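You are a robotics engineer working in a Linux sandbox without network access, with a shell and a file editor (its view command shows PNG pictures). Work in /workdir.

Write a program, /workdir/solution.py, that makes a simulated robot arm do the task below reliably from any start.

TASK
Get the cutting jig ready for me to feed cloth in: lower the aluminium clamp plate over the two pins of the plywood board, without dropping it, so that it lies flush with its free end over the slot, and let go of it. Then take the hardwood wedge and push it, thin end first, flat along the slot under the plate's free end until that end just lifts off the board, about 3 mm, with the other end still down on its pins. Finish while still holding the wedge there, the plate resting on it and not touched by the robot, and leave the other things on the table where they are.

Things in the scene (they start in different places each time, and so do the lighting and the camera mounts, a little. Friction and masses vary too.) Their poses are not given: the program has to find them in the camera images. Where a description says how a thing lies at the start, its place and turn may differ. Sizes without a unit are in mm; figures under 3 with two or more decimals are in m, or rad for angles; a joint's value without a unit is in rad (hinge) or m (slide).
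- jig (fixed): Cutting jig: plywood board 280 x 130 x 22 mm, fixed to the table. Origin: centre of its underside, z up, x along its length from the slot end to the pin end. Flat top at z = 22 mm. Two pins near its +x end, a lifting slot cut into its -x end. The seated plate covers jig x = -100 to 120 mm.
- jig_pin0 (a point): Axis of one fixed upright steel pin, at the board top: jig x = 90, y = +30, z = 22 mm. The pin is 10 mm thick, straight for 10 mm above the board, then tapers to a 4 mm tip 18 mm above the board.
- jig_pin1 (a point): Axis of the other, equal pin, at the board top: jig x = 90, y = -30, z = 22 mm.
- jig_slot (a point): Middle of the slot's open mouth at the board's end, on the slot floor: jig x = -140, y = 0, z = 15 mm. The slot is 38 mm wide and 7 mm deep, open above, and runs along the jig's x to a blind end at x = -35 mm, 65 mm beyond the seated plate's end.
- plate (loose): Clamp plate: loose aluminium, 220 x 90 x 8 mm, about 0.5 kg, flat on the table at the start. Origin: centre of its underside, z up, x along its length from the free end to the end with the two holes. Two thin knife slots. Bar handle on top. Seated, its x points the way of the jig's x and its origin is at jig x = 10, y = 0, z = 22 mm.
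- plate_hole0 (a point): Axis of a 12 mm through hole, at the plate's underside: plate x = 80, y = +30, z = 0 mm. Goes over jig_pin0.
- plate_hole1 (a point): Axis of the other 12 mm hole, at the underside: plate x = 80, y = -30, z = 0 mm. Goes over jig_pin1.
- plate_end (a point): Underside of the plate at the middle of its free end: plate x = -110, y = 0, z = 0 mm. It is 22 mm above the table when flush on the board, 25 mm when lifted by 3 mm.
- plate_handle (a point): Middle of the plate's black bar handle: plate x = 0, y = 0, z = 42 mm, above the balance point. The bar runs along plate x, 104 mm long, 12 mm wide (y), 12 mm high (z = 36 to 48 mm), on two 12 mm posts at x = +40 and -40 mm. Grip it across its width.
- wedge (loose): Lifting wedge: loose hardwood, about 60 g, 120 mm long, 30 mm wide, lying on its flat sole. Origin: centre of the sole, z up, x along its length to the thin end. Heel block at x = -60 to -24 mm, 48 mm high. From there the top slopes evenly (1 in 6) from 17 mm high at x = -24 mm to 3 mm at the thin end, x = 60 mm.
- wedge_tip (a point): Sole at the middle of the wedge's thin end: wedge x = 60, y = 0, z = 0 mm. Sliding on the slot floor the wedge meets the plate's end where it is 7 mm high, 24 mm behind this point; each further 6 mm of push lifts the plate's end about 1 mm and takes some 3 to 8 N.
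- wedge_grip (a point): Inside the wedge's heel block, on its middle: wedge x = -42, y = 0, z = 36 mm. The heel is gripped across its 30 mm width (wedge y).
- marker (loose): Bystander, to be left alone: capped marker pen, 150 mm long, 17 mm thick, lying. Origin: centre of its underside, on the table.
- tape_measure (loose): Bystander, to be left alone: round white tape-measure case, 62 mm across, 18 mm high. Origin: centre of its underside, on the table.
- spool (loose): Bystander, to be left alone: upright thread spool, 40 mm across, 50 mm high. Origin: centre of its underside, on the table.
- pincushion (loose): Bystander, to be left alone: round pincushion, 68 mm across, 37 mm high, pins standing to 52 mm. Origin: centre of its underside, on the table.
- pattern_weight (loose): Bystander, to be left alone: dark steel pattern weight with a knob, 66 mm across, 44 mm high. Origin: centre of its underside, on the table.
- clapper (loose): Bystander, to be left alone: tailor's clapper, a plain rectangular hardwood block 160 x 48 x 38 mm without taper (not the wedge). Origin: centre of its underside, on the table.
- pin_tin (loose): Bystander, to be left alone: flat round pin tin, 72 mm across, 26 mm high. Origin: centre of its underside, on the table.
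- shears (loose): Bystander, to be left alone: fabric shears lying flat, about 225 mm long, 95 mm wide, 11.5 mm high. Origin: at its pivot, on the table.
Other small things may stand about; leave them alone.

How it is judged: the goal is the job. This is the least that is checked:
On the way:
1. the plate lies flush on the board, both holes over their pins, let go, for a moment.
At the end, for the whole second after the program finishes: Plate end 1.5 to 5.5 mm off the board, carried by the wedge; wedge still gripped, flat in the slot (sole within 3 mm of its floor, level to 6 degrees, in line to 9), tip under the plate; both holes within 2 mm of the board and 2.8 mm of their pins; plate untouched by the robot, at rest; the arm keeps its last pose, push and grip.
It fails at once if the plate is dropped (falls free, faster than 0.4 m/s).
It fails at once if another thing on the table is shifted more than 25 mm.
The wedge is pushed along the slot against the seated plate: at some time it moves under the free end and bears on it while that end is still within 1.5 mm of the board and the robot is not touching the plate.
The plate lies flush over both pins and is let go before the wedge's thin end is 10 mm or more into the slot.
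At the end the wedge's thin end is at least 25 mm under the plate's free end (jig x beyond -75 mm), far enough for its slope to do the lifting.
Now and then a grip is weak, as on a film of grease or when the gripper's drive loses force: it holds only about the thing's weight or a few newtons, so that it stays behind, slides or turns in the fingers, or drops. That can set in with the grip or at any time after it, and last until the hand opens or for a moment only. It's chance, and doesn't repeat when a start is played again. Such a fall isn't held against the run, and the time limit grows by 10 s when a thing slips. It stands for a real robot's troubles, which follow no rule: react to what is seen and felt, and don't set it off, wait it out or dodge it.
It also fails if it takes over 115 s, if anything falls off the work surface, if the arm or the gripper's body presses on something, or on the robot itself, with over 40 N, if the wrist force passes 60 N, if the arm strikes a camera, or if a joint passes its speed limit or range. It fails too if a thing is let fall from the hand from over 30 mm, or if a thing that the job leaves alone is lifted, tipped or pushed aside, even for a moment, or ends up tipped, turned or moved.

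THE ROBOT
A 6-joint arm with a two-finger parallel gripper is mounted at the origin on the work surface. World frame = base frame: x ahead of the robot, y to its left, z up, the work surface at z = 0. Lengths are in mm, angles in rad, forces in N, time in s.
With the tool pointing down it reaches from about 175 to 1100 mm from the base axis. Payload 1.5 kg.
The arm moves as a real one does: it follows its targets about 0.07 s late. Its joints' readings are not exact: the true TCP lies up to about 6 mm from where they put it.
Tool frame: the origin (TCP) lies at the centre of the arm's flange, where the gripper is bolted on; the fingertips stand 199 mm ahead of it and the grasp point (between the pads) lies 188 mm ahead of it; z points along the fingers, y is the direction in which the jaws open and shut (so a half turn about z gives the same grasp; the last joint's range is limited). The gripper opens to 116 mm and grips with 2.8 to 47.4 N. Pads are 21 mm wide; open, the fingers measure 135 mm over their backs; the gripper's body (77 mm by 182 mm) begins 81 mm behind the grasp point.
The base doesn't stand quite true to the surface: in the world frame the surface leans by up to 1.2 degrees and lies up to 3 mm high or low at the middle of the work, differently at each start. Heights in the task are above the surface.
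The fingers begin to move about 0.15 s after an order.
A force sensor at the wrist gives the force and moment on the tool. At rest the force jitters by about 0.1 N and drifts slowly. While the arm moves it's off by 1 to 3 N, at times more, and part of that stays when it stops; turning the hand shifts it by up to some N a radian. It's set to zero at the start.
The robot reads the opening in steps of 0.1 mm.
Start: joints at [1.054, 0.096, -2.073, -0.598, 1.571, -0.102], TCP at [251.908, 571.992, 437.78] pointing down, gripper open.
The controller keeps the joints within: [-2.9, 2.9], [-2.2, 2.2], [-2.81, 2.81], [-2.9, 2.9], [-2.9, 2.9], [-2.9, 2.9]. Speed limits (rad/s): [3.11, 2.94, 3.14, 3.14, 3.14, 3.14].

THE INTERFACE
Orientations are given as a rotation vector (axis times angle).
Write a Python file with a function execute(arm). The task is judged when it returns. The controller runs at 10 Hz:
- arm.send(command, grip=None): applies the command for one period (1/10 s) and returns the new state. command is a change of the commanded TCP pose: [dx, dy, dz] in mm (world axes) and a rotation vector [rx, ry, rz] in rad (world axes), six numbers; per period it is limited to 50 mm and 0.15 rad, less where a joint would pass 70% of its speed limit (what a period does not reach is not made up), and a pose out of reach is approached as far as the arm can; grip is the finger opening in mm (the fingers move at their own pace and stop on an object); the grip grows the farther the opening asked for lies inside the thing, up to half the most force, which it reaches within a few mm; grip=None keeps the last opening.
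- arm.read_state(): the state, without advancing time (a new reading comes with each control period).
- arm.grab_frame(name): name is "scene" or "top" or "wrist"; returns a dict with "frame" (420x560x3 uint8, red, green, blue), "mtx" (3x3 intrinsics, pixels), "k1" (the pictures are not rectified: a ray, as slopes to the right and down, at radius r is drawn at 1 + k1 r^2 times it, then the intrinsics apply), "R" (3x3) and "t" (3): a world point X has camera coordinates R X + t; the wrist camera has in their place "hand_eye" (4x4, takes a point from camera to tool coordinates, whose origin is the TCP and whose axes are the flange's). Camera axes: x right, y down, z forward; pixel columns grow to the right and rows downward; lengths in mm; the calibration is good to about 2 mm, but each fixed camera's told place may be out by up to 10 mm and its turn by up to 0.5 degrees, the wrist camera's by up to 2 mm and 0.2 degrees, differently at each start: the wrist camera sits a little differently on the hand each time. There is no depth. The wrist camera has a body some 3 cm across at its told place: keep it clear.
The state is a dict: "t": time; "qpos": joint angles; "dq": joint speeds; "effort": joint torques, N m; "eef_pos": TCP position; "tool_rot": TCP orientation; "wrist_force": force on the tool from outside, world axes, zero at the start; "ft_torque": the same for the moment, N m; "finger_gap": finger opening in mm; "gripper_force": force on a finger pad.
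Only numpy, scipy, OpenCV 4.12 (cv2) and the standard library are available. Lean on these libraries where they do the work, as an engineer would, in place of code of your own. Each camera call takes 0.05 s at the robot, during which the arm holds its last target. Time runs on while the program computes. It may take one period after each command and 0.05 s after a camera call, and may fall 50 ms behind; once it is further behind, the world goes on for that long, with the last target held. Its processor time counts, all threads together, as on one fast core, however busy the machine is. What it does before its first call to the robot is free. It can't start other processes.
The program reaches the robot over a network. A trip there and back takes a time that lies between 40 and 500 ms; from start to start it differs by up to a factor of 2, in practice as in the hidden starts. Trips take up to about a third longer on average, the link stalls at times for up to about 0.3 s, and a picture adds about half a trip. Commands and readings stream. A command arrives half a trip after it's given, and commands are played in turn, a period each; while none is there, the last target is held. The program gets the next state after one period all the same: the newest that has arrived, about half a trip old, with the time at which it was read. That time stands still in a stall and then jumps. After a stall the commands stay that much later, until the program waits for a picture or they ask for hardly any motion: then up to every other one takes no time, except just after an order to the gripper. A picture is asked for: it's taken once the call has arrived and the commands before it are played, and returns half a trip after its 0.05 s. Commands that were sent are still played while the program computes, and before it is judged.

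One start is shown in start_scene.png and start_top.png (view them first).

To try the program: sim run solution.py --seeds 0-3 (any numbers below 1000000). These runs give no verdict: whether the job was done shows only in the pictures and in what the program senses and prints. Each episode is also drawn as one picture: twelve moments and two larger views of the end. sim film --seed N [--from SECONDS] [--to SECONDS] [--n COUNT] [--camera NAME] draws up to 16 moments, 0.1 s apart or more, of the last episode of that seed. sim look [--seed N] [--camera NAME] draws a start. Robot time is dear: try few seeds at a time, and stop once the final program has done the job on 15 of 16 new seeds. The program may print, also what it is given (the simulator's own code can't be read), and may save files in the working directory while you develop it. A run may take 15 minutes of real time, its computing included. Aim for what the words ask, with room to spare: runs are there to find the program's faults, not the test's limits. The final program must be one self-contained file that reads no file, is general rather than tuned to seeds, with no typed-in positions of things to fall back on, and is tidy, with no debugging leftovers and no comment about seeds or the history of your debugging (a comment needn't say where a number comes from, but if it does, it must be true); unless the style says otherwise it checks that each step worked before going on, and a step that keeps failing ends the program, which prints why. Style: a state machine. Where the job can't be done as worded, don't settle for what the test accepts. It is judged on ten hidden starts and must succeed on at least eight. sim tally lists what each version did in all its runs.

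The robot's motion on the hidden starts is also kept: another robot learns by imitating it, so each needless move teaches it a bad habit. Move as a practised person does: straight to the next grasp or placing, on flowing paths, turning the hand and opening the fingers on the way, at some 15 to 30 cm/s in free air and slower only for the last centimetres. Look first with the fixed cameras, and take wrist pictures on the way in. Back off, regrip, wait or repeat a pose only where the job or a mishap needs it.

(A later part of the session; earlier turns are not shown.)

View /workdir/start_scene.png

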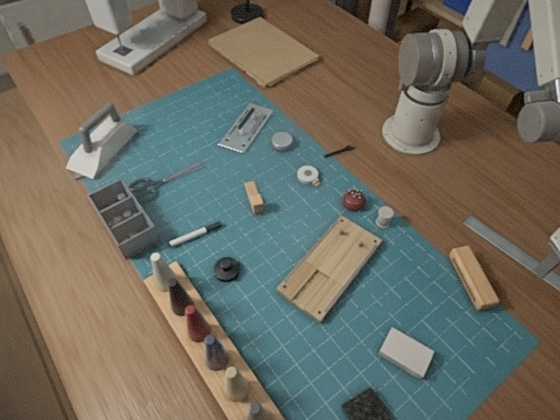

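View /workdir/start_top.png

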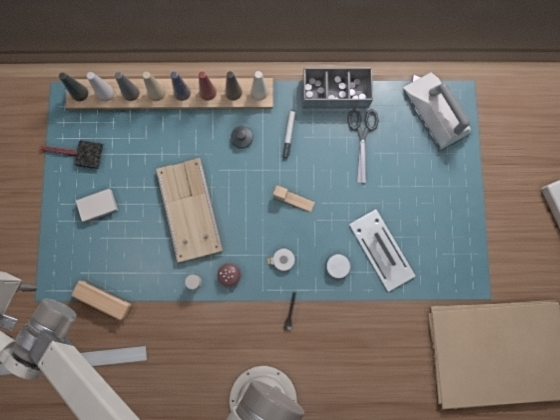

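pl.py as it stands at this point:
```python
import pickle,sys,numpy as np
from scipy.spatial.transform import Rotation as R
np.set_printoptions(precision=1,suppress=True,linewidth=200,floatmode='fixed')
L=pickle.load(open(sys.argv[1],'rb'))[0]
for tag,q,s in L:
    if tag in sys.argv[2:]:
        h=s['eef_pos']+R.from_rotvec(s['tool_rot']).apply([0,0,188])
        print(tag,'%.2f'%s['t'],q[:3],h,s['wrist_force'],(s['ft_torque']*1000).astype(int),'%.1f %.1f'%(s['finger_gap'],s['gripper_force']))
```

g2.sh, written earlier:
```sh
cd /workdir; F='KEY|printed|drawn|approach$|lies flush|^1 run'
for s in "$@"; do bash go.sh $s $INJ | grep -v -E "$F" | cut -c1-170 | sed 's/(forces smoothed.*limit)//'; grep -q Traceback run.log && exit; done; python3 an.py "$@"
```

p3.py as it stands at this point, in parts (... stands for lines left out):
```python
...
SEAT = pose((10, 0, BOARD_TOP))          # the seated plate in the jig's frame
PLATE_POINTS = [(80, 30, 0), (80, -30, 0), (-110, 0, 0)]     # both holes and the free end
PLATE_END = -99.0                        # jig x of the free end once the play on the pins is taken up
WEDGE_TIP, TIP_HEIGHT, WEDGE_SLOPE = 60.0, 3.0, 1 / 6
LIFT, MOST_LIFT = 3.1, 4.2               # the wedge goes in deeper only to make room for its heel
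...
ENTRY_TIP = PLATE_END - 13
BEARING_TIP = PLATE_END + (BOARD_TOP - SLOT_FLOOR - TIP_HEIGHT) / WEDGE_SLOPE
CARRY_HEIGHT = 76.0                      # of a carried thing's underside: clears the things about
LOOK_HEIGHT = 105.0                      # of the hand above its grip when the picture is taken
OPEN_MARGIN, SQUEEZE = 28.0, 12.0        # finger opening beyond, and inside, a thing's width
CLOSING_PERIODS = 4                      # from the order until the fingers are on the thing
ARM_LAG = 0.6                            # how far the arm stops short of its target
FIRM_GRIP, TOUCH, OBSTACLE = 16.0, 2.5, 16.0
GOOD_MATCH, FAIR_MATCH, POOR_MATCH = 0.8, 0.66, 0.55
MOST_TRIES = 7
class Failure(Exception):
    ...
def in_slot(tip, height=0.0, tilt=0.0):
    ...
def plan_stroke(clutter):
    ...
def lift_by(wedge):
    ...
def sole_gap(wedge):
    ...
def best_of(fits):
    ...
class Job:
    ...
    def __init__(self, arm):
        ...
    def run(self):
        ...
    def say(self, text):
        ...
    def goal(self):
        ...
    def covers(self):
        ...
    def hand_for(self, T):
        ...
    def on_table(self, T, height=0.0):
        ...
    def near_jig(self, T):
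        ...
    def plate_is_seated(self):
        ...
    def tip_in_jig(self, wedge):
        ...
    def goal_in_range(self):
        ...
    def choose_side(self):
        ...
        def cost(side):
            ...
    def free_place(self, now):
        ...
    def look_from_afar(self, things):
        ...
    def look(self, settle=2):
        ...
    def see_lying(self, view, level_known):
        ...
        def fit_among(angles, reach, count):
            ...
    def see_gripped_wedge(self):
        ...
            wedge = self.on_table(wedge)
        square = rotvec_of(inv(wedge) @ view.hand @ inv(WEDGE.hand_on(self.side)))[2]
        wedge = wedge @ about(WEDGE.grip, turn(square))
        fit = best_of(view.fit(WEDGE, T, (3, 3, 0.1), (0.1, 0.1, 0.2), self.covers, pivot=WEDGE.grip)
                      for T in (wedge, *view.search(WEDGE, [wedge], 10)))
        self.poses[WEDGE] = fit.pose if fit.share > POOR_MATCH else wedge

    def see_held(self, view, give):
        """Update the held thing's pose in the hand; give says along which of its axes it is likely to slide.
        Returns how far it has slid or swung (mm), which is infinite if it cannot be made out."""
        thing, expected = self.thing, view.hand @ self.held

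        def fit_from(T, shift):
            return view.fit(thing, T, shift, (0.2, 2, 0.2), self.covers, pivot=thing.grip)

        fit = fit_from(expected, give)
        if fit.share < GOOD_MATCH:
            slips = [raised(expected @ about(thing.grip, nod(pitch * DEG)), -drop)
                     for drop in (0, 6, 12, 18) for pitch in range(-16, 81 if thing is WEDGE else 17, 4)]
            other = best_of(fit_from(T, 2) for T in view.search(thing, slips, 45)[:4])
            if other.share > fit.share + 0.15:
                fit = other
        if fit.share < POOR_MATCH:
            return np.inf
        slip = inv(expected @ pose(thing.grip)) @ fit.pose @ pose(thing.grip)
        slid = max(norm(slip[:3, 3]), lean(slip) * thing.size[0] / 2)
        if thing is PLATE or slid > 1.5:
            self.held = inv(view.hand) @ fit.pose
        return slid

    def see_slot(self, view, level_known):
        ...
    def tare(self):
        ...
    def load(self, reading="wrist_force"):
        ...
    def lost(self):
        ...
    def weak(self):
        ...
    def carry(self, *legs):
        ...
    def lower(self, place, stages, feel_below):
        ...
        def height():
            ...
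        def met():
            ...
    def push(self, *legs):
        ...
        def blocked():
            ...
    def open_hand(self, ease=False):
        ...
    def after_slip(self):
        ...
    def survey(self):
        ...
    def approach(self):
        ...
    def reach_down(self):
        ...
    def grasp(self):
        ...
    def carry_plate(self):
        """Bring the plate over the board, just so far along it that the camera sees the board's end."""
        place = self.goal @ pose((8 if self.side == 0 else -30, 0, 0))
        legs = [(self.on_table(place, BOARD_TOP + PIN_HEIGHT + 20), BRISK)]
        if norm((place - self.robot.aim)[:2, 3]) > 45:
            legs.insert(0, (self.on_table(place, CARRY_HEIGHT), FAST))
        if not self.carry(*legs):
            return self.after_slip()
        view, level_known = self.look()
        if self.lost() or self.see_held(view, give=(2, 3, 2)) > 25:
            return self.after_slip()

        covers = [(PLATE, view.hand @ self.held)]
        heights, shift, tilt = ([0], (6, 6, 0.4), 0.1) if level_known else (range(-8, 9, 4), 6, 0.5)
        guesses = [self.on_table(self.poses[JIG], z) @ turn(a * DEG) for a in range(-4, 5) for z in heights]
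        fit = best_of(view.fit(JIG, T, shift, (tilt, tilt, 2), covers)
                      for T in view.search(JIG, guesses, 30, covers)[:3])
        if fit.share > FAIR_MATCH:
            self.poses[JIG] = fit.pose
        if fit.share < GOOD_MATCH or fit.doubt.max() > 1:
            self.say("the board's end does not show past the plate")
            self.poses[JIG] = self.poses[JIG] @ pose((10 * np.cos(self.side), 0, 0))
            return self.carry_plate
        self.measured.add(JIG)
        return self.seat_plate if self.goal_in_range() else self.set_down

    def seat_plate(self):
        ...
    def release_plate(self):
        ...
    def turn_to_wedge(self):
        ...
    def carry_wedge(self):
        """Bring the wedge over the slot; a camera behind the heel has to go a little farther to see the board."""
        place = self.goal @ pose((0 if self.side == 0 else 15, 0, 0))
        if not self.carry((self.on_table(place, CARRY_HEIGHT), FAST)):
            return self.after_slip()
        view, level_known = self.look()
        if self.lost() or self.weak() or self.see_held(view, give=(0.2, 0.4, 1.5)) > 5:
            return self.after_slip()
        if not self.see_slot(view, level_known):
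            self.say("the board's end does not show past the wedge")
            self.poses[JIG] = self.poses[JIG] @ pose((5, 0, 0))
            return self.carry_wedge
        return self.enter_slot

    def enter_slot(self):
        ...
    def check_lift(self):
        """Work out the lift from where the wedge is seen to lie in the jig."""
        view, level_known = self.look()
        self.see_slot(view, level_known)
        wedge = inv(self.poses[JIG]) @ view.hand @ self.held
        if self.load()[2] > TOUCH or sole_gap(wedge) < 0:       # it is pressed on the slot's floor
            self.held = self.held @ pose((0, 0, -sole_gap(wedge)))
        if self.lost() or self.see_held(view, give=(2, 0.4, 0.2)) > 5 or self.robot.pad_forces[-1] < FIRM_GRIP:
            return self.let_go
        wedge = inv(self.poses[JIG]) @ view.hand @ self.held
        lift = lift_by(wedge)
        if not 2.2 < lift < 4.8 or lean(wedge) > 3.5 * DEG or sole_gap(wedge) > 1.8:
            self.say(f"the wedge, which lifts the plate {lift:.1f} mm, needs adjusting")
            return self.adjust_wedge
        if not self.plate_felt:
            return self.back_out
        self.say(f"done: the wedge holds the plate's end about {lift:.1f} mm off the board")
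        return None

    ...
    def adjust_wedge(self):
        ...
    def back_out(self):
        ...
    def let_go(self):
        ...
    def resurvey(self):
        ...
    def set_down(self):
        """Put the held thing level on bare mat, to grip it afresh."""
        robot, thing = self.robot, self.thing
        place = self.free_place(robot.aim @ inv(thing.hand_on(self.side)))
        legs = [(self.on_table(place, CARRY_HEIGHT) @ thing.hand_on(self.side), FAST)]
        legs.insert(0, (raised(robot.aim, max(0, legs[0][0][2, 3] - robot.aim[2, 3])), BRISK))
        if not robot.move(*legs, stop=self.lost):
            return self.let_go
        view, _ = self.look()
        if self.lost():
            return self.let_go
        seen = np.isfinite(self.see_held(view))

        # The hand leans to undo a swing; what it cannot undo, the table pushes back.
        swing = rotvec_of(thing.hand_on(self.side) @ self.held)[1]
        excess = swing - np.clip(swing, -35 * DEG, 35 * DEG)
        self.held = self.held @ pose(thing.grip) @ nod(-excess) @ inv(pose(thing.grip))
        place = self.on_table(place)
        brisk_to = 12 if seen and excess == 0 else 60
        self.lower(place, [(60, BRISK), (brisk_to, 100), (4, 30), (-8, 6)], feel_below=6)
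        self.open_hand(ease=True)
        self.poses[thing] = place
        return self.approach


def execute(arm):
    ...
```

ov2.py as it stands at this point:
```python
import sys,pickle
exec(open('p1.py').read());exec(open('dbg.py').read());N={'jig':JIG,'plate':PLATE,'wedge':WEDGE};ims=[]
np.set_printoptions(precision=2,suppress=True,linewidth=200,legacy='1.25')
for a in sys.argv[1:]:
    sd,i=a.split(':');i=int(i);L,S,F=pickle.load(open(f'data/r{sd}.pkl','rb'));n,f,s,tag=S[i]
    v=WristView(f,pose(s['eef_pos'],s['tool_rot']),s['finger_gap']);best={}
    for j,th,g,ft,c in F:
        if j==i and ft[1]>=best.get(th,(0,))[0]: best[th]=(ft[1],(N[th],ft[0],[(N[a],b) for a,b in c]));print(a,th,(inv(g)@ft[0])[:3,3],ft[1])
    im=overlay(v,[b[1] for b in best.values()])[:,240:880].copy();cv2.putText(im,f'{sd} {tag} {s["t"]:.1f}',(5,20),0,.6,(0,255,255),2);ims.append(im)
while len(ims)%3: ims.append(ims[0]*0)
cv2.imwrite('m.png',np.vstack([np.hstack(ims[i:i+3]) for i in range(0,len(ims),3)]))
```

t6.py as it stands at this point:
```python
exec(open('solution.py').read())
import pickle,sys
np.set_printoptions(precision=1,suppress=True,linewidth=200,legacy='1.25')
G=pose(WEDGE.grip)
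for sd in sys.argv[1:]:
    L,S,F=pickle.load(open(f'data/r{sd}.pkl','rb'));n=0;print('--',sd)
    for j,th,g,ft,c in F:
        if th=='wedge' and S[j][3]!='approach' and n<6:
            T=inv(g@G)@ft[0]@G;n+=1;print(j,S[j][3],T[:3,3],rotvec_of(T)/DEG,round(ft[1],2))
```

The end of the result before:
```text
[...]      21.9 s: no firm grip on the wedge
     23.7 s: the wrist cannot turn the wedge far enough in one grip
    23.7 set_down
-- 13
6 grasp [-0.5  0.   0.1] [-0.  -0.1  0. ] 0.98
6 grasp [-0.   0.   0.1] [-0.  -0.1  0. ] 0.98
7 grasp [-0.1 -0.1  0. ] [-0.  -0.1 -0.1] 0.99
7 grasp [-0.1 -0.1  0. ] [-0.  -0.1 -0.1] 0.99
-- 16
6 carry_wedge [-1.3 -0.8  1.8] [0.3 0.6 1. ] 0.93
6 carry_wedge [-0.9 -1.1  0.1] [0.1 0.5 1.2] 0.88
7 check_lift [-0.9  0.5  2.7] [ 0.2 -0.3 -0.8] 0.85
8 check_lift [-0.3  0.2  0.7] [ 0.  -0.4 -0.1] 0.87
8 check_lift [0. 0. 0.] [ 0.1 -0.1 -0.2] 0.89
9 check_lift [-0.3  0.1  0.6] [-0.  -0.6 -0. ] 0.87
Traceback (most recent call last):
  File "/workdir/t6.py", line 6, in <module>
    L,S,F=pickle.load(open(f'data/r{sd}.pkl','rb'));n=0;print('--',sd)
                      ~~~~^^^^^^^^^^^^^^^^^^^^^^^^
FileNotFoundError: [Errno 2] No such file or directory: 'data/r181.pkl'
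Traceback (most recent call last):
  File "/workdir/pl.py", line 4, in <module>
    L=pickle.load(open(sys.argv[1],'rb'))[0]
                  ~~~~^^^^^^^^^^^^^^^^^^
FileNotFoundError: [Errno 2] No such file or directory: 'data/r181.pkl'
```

```bash
cd /workdir; python3 - <<'E'
s=open('p3.py').read()
def rep(a,b):
    global s
    assert a in s,a
    s=s.replace(a,b)
rep("self.see_held(view, give=(2, 3, 2))","self.see_held(view)");rep("self.see_held(view, give=(0.2, 0.4, 1.5))","self.see_held(view)");rep("give=(2, 0.4, 0.2)","pushed=True")
rep("def see_held(self, view, give):","def see_held(self, view, pushed=False):")
rep("pose in the hand; give says along which of its axes it is likely to slide.","pose in the hand.  A carried wedge slides down, a pushed one back.")
rep("        fit = fit_from(expected, give)","        fit = fit_from(expected, 2.5 if thing is PLATE else (2, 0.4, 0.2) if pushed else (0.2, 0.4, 1.5))")
open('p3.py','w').write(s)
E
bash g2.sh 13 16 181 15; python3 t6.py 13 16 181 15;  python3 pl.py data/r181.pkl enter_slot | awk 'NR%2'
```

```text
seed 13: ran (50.12 s, 1.43 s of it while the program computed)
  peaks : {'wrist_N': 22.02, 'joint_speed': 0.39}
     20.2 s: the wrist cannot turn the wedge far enough in one grip
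    20.2 set_down
     33.1 s: no firm grip on the wedge
    42.0 check_lift side 3 [40.86 -1.47  3.18  0.02  0.85  0.1 ] [ 6.12  1.58 12.02]
    42.8 let_go
     42.8 s: the wedge has slipped
    47.4 adjust_wedge
    47.9 check_lift side 3 [49.71 -1.3   2.51  0.44  0.11 -0.04] [3.1  0.47 4.41]
     48.6 s: done: the wedge holds the plate's end about 3.0 mm off the board
    END [-4.23 -2.21  0.85  0.21  0.81  0.07] [ 7.09  0.29 16.77]
seed 16: ran (28.59 s, 0.79 s of it while the program computed)
  peaks : {'wrist_N': 9.59, 'joint_speed': 0.47}
    26.3 check_lift side 3 [45.99  1.65  0.78  0.01  0.12 -0.15] [ 2.01  0.35 -1.27]
     27.1 s: done: the wedge holds the plate's end about 3.0 mm off the board
    END [-1.75 -1.46  0.24  0.04  0.23 -0.01] [ 2.01  0.58 -0.4 ]
seed 181: ran (29.4 s, 0.86 s of it while the program computed)
  peaks : {'wrist_N': 16.34, 'joint_speed': 0.45}
     14.8 s: something stands behind the slot: the wedge has to start heel up and level out past it
    27.2 check_lift side 3 [44.21 -0.49  1.56  0.01  0.34  0.06] [5.29 0.64 7.7 ]
     27.8 s: done: the wedge holds the plate's end about 2.7 mm off the board
    END [-3.48 -1.7   0.23  0.    0.22  0.01] [5.41 0.73 8.38]
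seed 15: ran (29.25 s, 0.98 s of it while the program computed)
  peaks : {'wrist_N': 12.58, 'joint_speed': 0.61}
     15.1 s: something stands behind the slot: the wedge has to start heel up and level out past it
    27.1 check_lift side 3 [60.51 -0.57  7.18 -0.08  3.08  0.01] [-0.25  0.1  -1.96]
     27.7 s: done: the wedge holds the plate's end about 4.1 mm off the board
    END [-0.8   0.13  0.08  0.03  0.07 -0.03] [ 1.    0.17 -2.51]
13 {'seat_plate': 13, 'release_plate': 18, 'set_down': 21, 'enter_slot': 13, 'check_lift': 19, 'let_go': 14} q6max 2.68 []  onset 23-27 mm before end shares p0.98 p0.93 j0.91 p0.96 w0.96 w0.98 w0.96 w0.92 w0.77 w0.89 w0.91 j0.77 j0.98 w0.98 w0.91 w0.81 j0.95 w0.98
16 {'release_plate': 10} q6max 1.69 []  onset 20-22 mm before end shares p0.94 p0.94 j1.00 p0.98 w0.92 w0.81 w0.87 j0.94 j0.86 w0.87
181 {'release_plate': 16} q6max 2.75 []  onset 19-22 mm before end shares p0.97 p0.98 j1.00 p0.94 w0.96 w0.80 w0.90 j0.97 j0.94 w0.85
15 {'release_plate': 11} q6max 1.93 []  onset 24-29 mm before end shares p0.93 p0.99 j1.00 p0.99 w0.89 w0.82 w0.77 j0.94 j0.80 w0.76
-- 13
6 grasp [-0.6  0.   0.1] [-0.  -0.1  0.1] 0.98
6 grasp [-0.1 -0.   0.1] [-0.  -0.1  0.1] 0.98
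7 set_down [ 0.1 -0.1 -2.7] [-0.  -0.5 -0.1] 0.71
7 set_down [-0.4  0.4 -1.6] [ 0.  -0.6  0. ] 0.96
7 set_down [0.3 0.2 0.7] [-0.   0.5 -0.1] 0.96
7 set_down [0.9 0.2 1.8] [-0.   0.2 -0.2] 0.91
-- 16
6 grasp [-1.3 -0.8  0. ] [0. 0. 0.] 0.77
6 grasp [0.  0.9 0. ] [0. 0. 0.] 0.81
7 carry_wedge [-0.  -0.   0.1] [0.  0.6 0. ] 0.87
8 check_lift [-0.   0.1  0. ] [0.  0.3 0.1] 0.87
-- 181
6 grasp [-0.8 -1.7  0. ] [ 0.  0. -0.] 0.32
6 grasp [-0.8  0.2  0. ] [-0.  0. -0.] 0.8
7 carry_wedge [0.1 0.1 0.2] [-0.1  0.1 -0. ] 0.75
7 carry_wedge [ 0.5  0.4 -3.7] [ 0.   1.1 -0.1] 0.74
7 carry_wedge [ 0.4  0.4 -1.7] [0.1 0.8 0.1] 0.83
7 carry_wedge [ 0.8  0.4 -3. ] [ 0.   1.2 -0.1] 0.9
-- 15
6 grasp [ 1.4 -2.6  0. ] [-0.   0.  -0.1] 0.81
6 grasp [0.1 0.3 0. ] [-0.   0.  -0.1] 0.82
7 carry_wedge [ 0. -0. -0.] [-0.   1.2 -0. ] 0.68
7 carry_wedge [-1.2  0.8 -4.3] [ 0.1  1.4 -0. ] 0.76
7 carry_wedge [-0.2  0.8 -3.3] [ 0. -1. -0.] 0.77
7 carry_wedge [-1.   0.5 -2.5] [0.1 1.4 0.1] 0.62
enter_slot 24.20 [720.9 118.0 114.4] [721.2 118.2 115.3] [-0.2  1.1 -0.6] [-48  -5 -12] 30.1 23.3
enter_slot 24.43 [725.1 118.5 100.0] [721.2 118.2 115.2] [-0.4  1.0 -0.6] [-50 -10  -3] 30.1 23.3
enter_slot 24.64 [728.7 118.9  80.4] [729.5 118.8 115.3] [1.0 1.0 1.0] [-42 -58  -7] 30.1 23.3
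enter_slot 24.79 [728.8 118.9  72.4] [732.4 119.0  97.2] [ 0.1  0.9 -0.6] [-55  72 -15] 30.1 23.3
enter_slot 25.03 [728.3 118.8  67.9] [730.8 119.2  76.3] [-0.5  1.3 -0.6] [-54 104 -10] 30.1 23.3
enter_slot 25.25 [724.5 118.6  66.1] [730.8 119.5  72.3] [ 0.1  1.4 -0.8] [-61 105 -16] 30.1 23.3
enter_slot 25.45 [719.6 118.2  65.0] [726.8 119.2  67.3] [ 0.1  1.4 -0.9] [-63 110 -11] 30.1 23.3
enter_slot 25.63 [713.1 117.8  63.8] [722.0 118.9  63.7] [0.8 0.6 2.0] [-233   46   29] 30.1 23.4
enter_slot 25.84 [710.0 117.6  59.2] [716.6 118.5  64.0] [ 0.1  0.8 -0.0] [-51  85 -11] 30.0 23.6
enter_slot 26.04 [709.7 117.5  52.3] [708.8 118.0  61.2] [1.1 1.1 2.0] [-52  28 -14] 30.0 23.6
enter_slot 26.23 [703.2 117.1  50.2] [705.1 117.8  55.6] [-0.0  0.9 -3.1] [ -61 -113   -2] 29.8 23.7
enter_slot 26.45 [696.5 116.6  49.8] [704.8 117.9  52.9] [-0.3  1.3 -3.2] [ -41 -266   -5] 29.8 23.7
enter_slot 26.64 [691.4 116.3  49.6] [702.4 117.7  51.1] [3.3 1.5 4.0] [  -5 -768   -9] 29.8 23.7
enter_slot 26.86 [686.6 116.0  49.5] [697.2 117.3  51.3] [4.5 1.5 6.8] [   6 -961   -4] 29.8 23.7
enter_slot 27.05 [681.7 115.7  49.3] [692.8 117.0  51.4] [4.7 1.5 6.9] [   10 -1022     0] 29.8 23.7
```

```bash
cd /workdir; sed -i 's/overlay(v,\[b\[1\] for b in best.values()\])\[:,240:880\]/overlay(v,[b[1] for b in best.values()],4)[760:1400,680:1320]/' ov2.py; python3 ov2.py 181:6 181:7 15:6 15:7 13:6 13:7 13:10 13:11 13:12 > /dev/null;  python3 pl.py data/r13.pkl enter_slot | awk 'NR%2'; sed -i 's/n<6/n<26/' t6.py; python3 t6.py 13 | tail -n +8
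```

View /workdir/m.png

```text
enter_slot 39.19 [769.8 232.8 111.7] [769.9 233.2 112.5] [ 0.7  0.6 -0.6] [-19 -20 -16] 29.8 23.7
enter_slot 39.37 [775.3 233.8  97.1] [770.0 233.2 112.4] [ 0.3  0.7 -0.7] [-15 -15 -17] 29.8 23.7
enter_slot 39.58 [782.9 235.2  72.6] [770.4 233.3 109.9] [ 0.6  0.8 -0.1] [-14  -1 -19] 29.8 23.7
enter_slot 39.81 [783.6 235.4  60.9] [777.6 234.9  89.2] [0.0 1.3 0.0] [-22 -13 -18] 29.8 23.7
enter_slot 40.02 [783.6 235.4  55.6] [782.9 236.0  65.1] [ 0.9  0.6 -0.9] [-20 -25 -16] 29.8 23.7
enter_slot 40.23 [781.3 234.9  52.9] [783.9 236.3  59.4] [ 0.8  1.2 -0.5] [-21 -14 -23] 29.8 23.7
enter_slot 40.42 [776.6 233.8  52.5] [784.6 236.5  56.7] [0.3 0.7 3.1] [-45 427 -24] 29.8 23.7
enter_slot 40.60 [771.3 232.6  52.2] [785.0 236.6  56.5] [2.2 0.9 4.2] [-23  72  -7] 29.8 23.7
enter_slot 40.80 [764.0 230.8  51.8] [777.3 234.9  51.7] [2.9 1.1 5.5] [  10 -156  -20] 29.8 23.7
enter_slot 41.00 [756.4 229.1  51.4] [772.1 233.8  52.1] [3.7 1.4 6.4] [  28 -217  -18] 29.8 23.7
enter_slot 41.23 [749.1 227.3  51.1] [764.5 232.1  52.8] [4.5 1.3 8.2] [  96 -497  -20] 29.8 23.7
enter_slot 41.38 [743.7 226.1  50.9] [759.4 231.0  53.4] [5.8 1.5 8.2] [ 194 -952  -19] 29.8 23.7
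enter_slot 41.60 [739.0 224.9  50.7] [752.5 229.5  53.9] [6.3 1.9 9.6] [  254 -1064   -26] 29.8 23.7
enter_slot 41.82 [734.2 223.8  50.6] [747.5 228.4  54.2] [ 6.4  1.8 10.8] [  257 -1180   -26] 29.8 23.7
enter_slot 42.02 [730.1 222.9  50.5] [743.0 227.5  54.5] [ 6.9  2.3 11.3] [  276 -1264   -31] 29.8 23.7
7 set_down [1.  0.1 0.8] [-0.  -0.1 -0.1] 0.73
9 grasp [-3.   1.2 -0. ] [ 0. -0. -0.] 0.77
9 grasp [ 0.5  0.1 -0. ] [ 0. -0. -0.] 0.69
10 grasp [-0.2  0.2 -0. ] [ 0. -0. -0.] 0.89
10 grasp [-0.2 -0.4 -0. ] [ 0. -0. -0.] 0.89
11 carry_wedge [ 0.  -0.3 -0.6] [ 0.  -0.9  0. ] 0.91
12 check_lift [ 0.9 -0.3 -0. ] [-0. -2. -0.] 0.78
12 check_lift [-1.7  0.1  1. ] [ 0.  -2.8 -0. ] 0.98
12 check_lift [-0.7  0.1 -0.2] [-0.   0.1 -0. ] 0.92
12 check_lift [-1.1 -0.3  0.2] [ 0. -1. -0.] 0.84
12 check_lift [-0.7 -0.2 -6.1] [ 0.  6. -0.] 0.8
14 grasp [ 1.2  0.6 -0. ] [-0. -0. -0.] 0.81
14 grasp [-0.7 -0.5 -0. ] [-0. -0. -0.] 0.81
15 check_lift [ 0.6 -0.1  0. ] [-0.  -1.2 -0. ] 0.98
```

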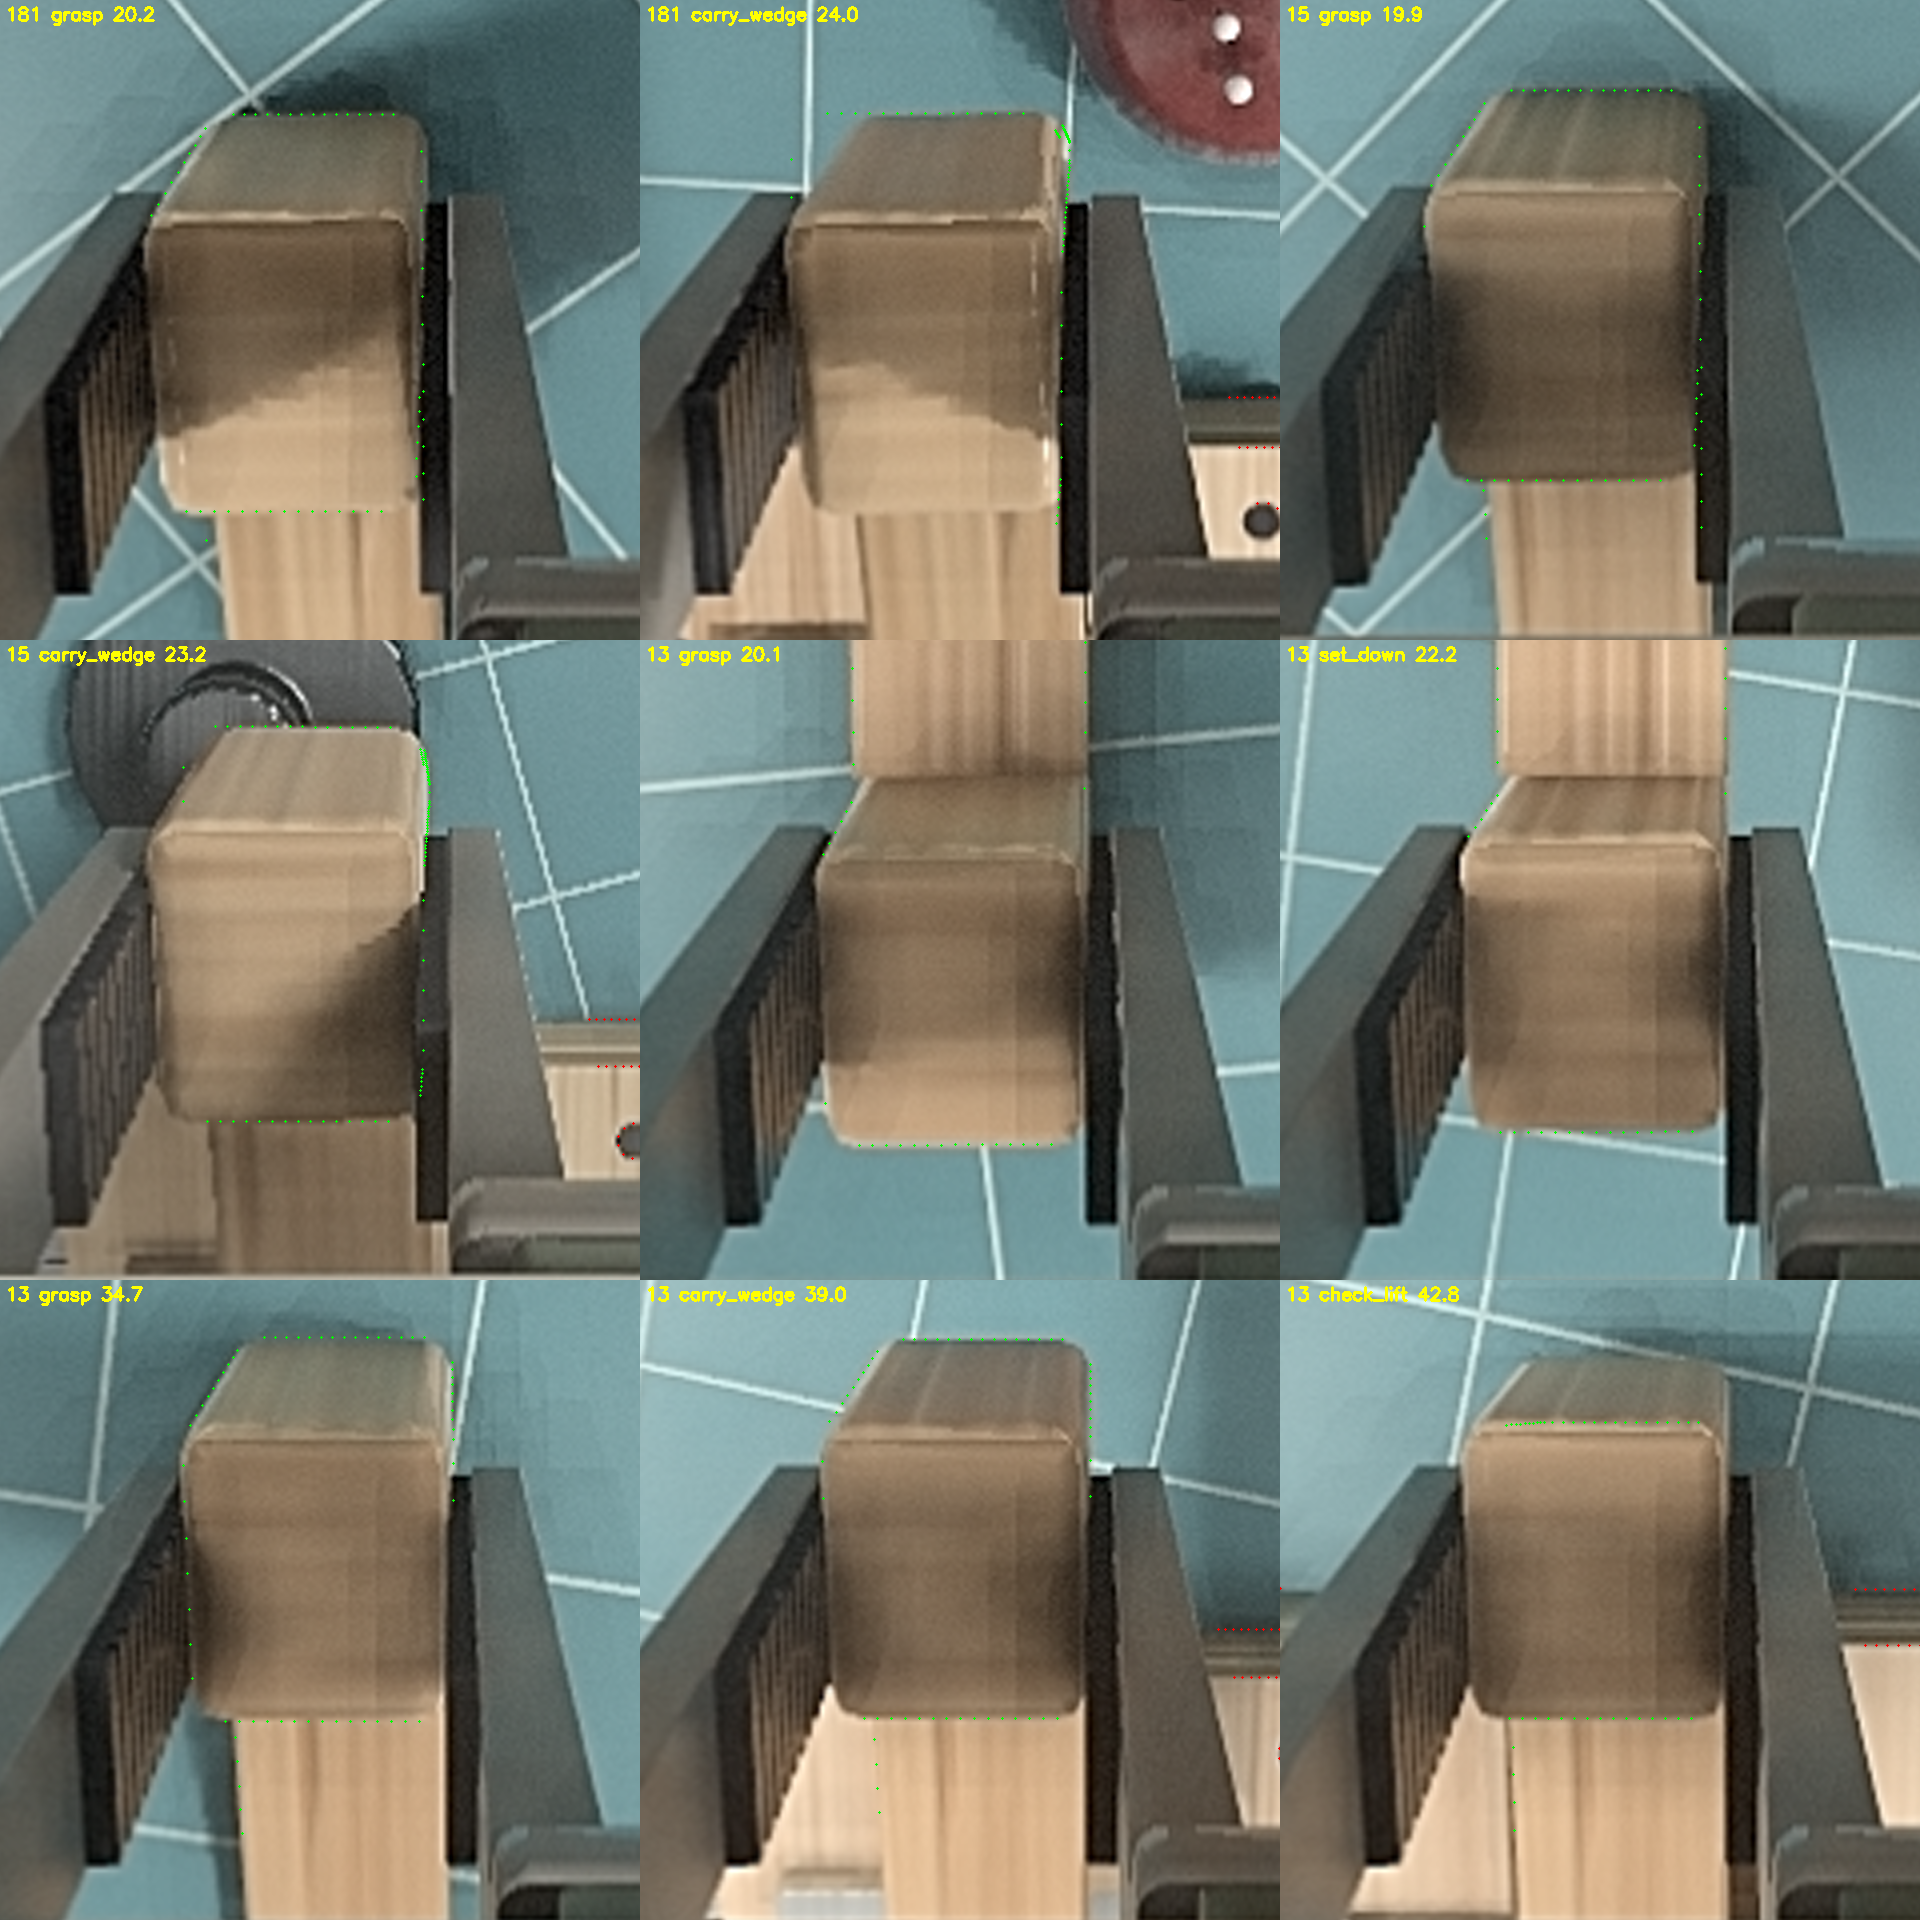

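```bash
cd /workdir; cat > t9.py <<'E'
exec(open('solution.py').read())
import pickle,sys
np.set_printoptions(precision=2,suppress=True,linewidth=200,legacy='1.25')
mk=lambda f,s:WristView(f,pose(s['eef_pos'],s['tool_rot']),s['finger_gap'])
for sd in sys.argv[1:]:
  L,S,F=pickle.load(open(f'data/r{sd}.pkl','rb'))
  for j in range(3,len(S)):
    v=mk(*S[j][1:3]);T=v.table(np.eye(4));fs=[f for f in F if f[0]==j and f[1]=='wedge']
    if T is None: print(sd,j,S[j][3],None);continue
    print(sd,j,S[j][3],v.hand[:3,3],'hand over table %.1f'%(inv(T)@v.hand)[2,3],'n',T[:2,2]/DEG,'n in hand',(inv(v.hand)@T)[:2,2]/DEG,*([ 'guess in hand',(inv(v.hand)@fs[0][2]@pose(WEDGE.grip))[:3,3]] if fs else []),S[j][2]['wrist_force'])
E
python3 t9.py 13 181 16; python3 pl.py data/r13.pkl grasp carry_wedge | sed -n 12,40p
```

```text
13 3 carry_plate [599.84 187.71  96.33] hand over table 91.9 n [-0.16 -0.32] n in hand [-0.25  0.48] [ 0.86  0.86 -5.73]
13 4 release_plate [573.11 186.03  64.57] hand over table 60.9 n [ 0.08 -0.27] n in hand [0.17 0.14] [0.55 0.72 0.02]
13 5 approach [ 593.48 -112.12  141.64] hand over table 139.8 n [0.03 0.02] n in hand [ 0.26 -0.33] guess in hand [ -5.1   -6.94 106.78] [0.79 0.96 0.04]
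13 6 grasp [ 589.58 -104.06   35.62] hand over table 33.6 n [0.04 0.  ] n in hand [0.1  0.02] guess in hand [-0.44  0.17  0.63] [1.22 0.75 0.49]
13 7 set_down [ 590.87 -114.84  112.11] hand over table 111.4 n [ 0.19 -0.08] n in hand [0.22 0.17] guess in hand [-1.06  0.17  0.57] [ 1.08  0.62 -0.8 ]
13 8 approach [ 590.22 -115.15  140.06] hand over table 135.8 n [ 0.14 -0.08] n in hand [0.09 0.03] guess in hand [ -5.35  -1.03 102.75] [ 1.54 -1.07 -0.11]
13 9 grasp [ 593.25 -114.3    40.44] hand over table 38.5 n [ 0.37 -0.2 ] n in hand [-0.74 -0.43] guess in hand [-0.13 -0.12  0.79] [ 1.56 -1.11  0.68]
13 10 grasp [ 593.02 -114.16   40.34] hand over table 38.5 n [ 0.39 -0.21] n in hand [-0.79 -0.44] guess in hand [2.65 0.93 0.71] [ 1.74 -0.97  0.53]
13 11 carry_wedge [769.38 233.11 112.83] hand over table 110.8 n [-0.03 -0.32] n in hand [-0.2  0. ] guess in hand [2.85 1.16 0.74] [ 0.82  0.69 -0.75]
13 12 check_lift [735.67 225.9   54.99] hand over table 52.2 n [-0.05 -0.35] n in hand [1.05 0.03] guess in hand [2.85 1.16 2.63] [ 7.43  2.16 11.69]
13 13 approach [724.48 221.72 142.37] hand over table 138.0 n [-0.16 -0.32] n in hand [ 0.02 -0.04] guess in hand [12.21 -0.11 90.43] [ 0.88  0.74 -0.21]
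13 14 grasp [739.25 226.55  55.17] hand over table 52.4 n [-0.   -0.33] n in hand [0.26 0.44] guess in hand [-1.46  0.17  1.72] [0.98 1.   0.25]
13 15 check_lift [737.04 226.91  55.06] hand over table 52.2 n [-0.04 -0.32] n in hand [1.01 0.23] guess in hand [-2.73  0.8   2.75] [ 7.97  1.03 16.56]
181 3 carry_plate [540.58 107.54  98.16] hand over table 93.2 n [-1.06  0.06] n in hand [-0.16  0.37] [-0.3   1.02 -4.74]
181 4 release_plate [511.93 104.65  63.17] hand over table 59.4 n [-0.75  0.1 ] n in hand [0.88 0.11] [-0.38  1.13  0.06]
181 5 approach [478.42 -51.22 144.62] hand over table 142.1 n [-0.63  0.28] n in hand [-0.32  0.51] guess in hand [  2.5   -7.12 109.03] [ 1.16  0.01 -0.  ]
181 6 grasp [474.24 -53.74  35.76] hand over table 31.2 n [-0.84  0.36] n in hand [ 0.39 -0.09] guess in hand [-0.74  0.3  -1.76] [ 1.17 -0.05 -0.46]
181 7 carry_wedge [721.43 117.85 115.8 ] hand over table 112.2 n [-0.67  0.13] n in hand [0.66 0.18] guess in hand [-4.23 -3.09 -1.64] [-0.33  0.83 -0.48]
181 8 check_lift [683.19 116.24  51.51] hand over table 45.9 n [-0.86  0.11] n in hand [ 0.57 -0.07] guess in hand [-4.23 -3.09 -2.53] [5.08 1.56 7.9 ]
16 3 carry_plate [539.58 184.12  97.94] hand over table 92.7 n [-0.45  0.47] n in hand [-0.27  0.39] [-1.06  0.54 -5.47]
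16 4 release_plate [510.4  179.58  65.19] hand over table 61.0 n [-0.28  0.49] n in hand [0.63 0.15] [-1.07  0.48 -0.03]
16 5 approach [ 552.62 -109.42  146.59] hand over table 141.8 n [-0.21  0.57] n in hand [0.23 0.19] guess in hand [ -4.37 -10.38 108.73] [0.25 0.21 0.11]
16 6 grasp [ 543.97 -111.38   38.94] hand over table 32.4 n [-0.38  0.7 ] n in hand [ 0.18 -0.14] guess in hand [-0.36 -0.46 -0.63] [ 0.39 -0.03  0.39]
16 7 carry_wedge [712.42 210.34 113.02] hand over table 108.9 n [-0.4   0.51] n in hand [0.2  0.04] guess in hand [ 0.91 -1.26 -0.67] [-1.03  0.11 -0.58]
16 8 check_lift [672.26 204.98  51.81] hand over table 47.6 n [-0.27  0.49] n in hand [ 0.37 -0.11] guess in hand [ 0.91 -1.26 -0.79] [ 0.99  0.7  -0.98]
grasp 19.33 [ 589.1 -104.2   34.9] [ 590.2 -105.8   36.8] [0.9 0.9 0.4] [-18  -1 -33] 58.0 0.0
grasp 19.41 [ 589.1 -104.2   34.9] [ 589.9 -105.0   35.8] [ 0.8  1.2 -0.1] [-16   3 -32] 58.0 0.0
grasp 19.57 [ 589.1 -104.2   34.9] [ 589.9 -104.3   35.8] [0.9 0.9 0.1] [-16  -4 -35] 55.9 0.0
grasp 20.22 [ 589.1 -104.2   34.9] [ 589.6 -104.1   35.6] [1.3 0.9 0.6] [-21 -57 -31] 29.8 23.7
grasp 30.32 [ 593.4 -114.4   39.7] [ 596.0 -115.3   56.0] [ 1.6 -1.2  0.2] [-19   9 -40] 58.0 0.0
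grasp 30.40 [ 593.4 -114.4   39.7] [ 595.0 -115.0   48.4] [ 2.3 -0.9 -0.1] [-25  12 -38] 58.0 0.0
grasp 30.51 [ 593.4 -114.4   39.7] [ 593.7 -114.6   42.1] [ 1.4 -0.9 -0.7] [-16  19 -34] 58.0 0.0
grasp 30.62 [ 593.4 -114.4   39.7] [ 593.5 -114.5   40.6] [ 1.6 -1.3 -0.1] [-19  23 -38] 58.0 0.0
grasp 30.72 [ 593.4 -114.4   39.7] [ 593.6 -114.6   40.7] [ 1.6 -1.3 -0.1] [-17  11 -34] 58.0 0.0
grasp 31.37 [ 593.4 -114.4   39.7] [ 593.3 -114.3   40.5] [ 1.7 -1.2  0.1] [-13   0 -43] 30.0 2.5
grasp 31.44 [ 593.4 -114.4   39.7] [ 593.2 -114.3   40.4] [ 1.6 -1.2  0.2] [-17  -4 -43] 30.0 2.5
grasp 31.52 [ 593.4 -114.4   39.7] [ 593.3 -114.3   40.5] [ 1.6 -1.2  0.2] [-20  -5 -42] 30.0 2.5
grasp 31.66 [ 593.4 -114.4   39.7] [ 593.3 -114.3   40.4] [ 1.5 -1.2  0.1] [-21  -5 -42] 30.0 2.5
grasp 31.75 [ 593.4 -114.4   39.7] [ 593.3 -114.3   40.5] [ 1.7 -1.0  0.1] [ -3  -5 -45] 30.0 2.5
grasp 31.87 [ 593.4 -114.4   39.7] [ 593.3 -114.3   40.5] [ 1.7 -1.2  0.1] [-11   0 -43] 30.0 2.5
grasp 31.93 [ 593.4 -114.4   39.7] [ 593.3 -114.3   40.4] [ 1.7 -1.2  0.1] [ -5  -1 -37] 30.0 2.5
grasp 32.06 [ 593.4 -114.4   39.7] [ 593.3 -114.2   40.5] [ 1.5 -1.4  0.2] [-52  18 -45] 30.0 2.5
grasp 32.17 [ 593.4 -114.4   39.7] [ 593.3 -114.2   40.5] [ 1.5 -1.0 -0.3] [ -4  39 -33] 30.0 2.5
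grasp 32.26 [ 593.4 -114.4   39.7] [ 593.2 -114.2   40.4] [ 1.7 -1.5  0.3] [-44 -13 -41] 30.0 2.5
grasp 32.36 [ 593.4 -114.4   39.7] [ 593.0 -114.2   40.3] [ 1.8 -1.2  0.4] [-48 -15 -40] 30.0 2.5
grasp 32.41 [ 593.4 -114.4   39.7] [ 593.0 -114.2   40.3] [ 1.8 -1.2  0.2] [-47 -12 -41] 30.0 2.5
grasp 32.57 [ 593.4 -114.4   39.7] [ 593.0 -114.2   40.3] [ 1.9 -1.1  0.5] [-44  -9 -45] 30.0 2.5
grasp 32.66 [ 593.4 -114.4   39.7] [ 593.0 -114.2   40.3] [ 1.9 -1.2  0.1] [-49 -20 -37] 30.0 2.5
grasp 32.74 [ 593.4 -114.4   39.7] [ 593.0 -114.2   40.3] [ 1.8 -1.3  0.4] [-44  -8 -36] 30.0 2.5
grasp 32.86 [ 593.4 -114.4   39.7] [ 593.0 -114.2   40.3] [ 2.0 -1.4  0.2] [-48 -16 -35] 30.0 2.5
grasp 32.97 [ 593.4 -114.4   39.7] [ 593.0 -114.2   40.3] [ 1.7 -1.2  0.3] [-49 -14 -42] 30.0 2.5
grasp 33.06 [ 593.4 -114.4   39.7] [ 593.0 -114.2   40.3] [ 1.9 -1.3  0.3] [-40 -13 -37] 30.0 2.5
grasp 33.17 [ 593.4 -114.4   39.7] [ 593.0 -114.2   40.3] [ 1.8 -1.1  0.2] [-42 -15 -37] 30.0 2.5
grasp 33.24 [ 593.4 -114.4   39.7] [ 593.0 -114.2   40.3] [ 1.8 -1.3  0.0] [-44 -10 -38] 30.0 2.5
```

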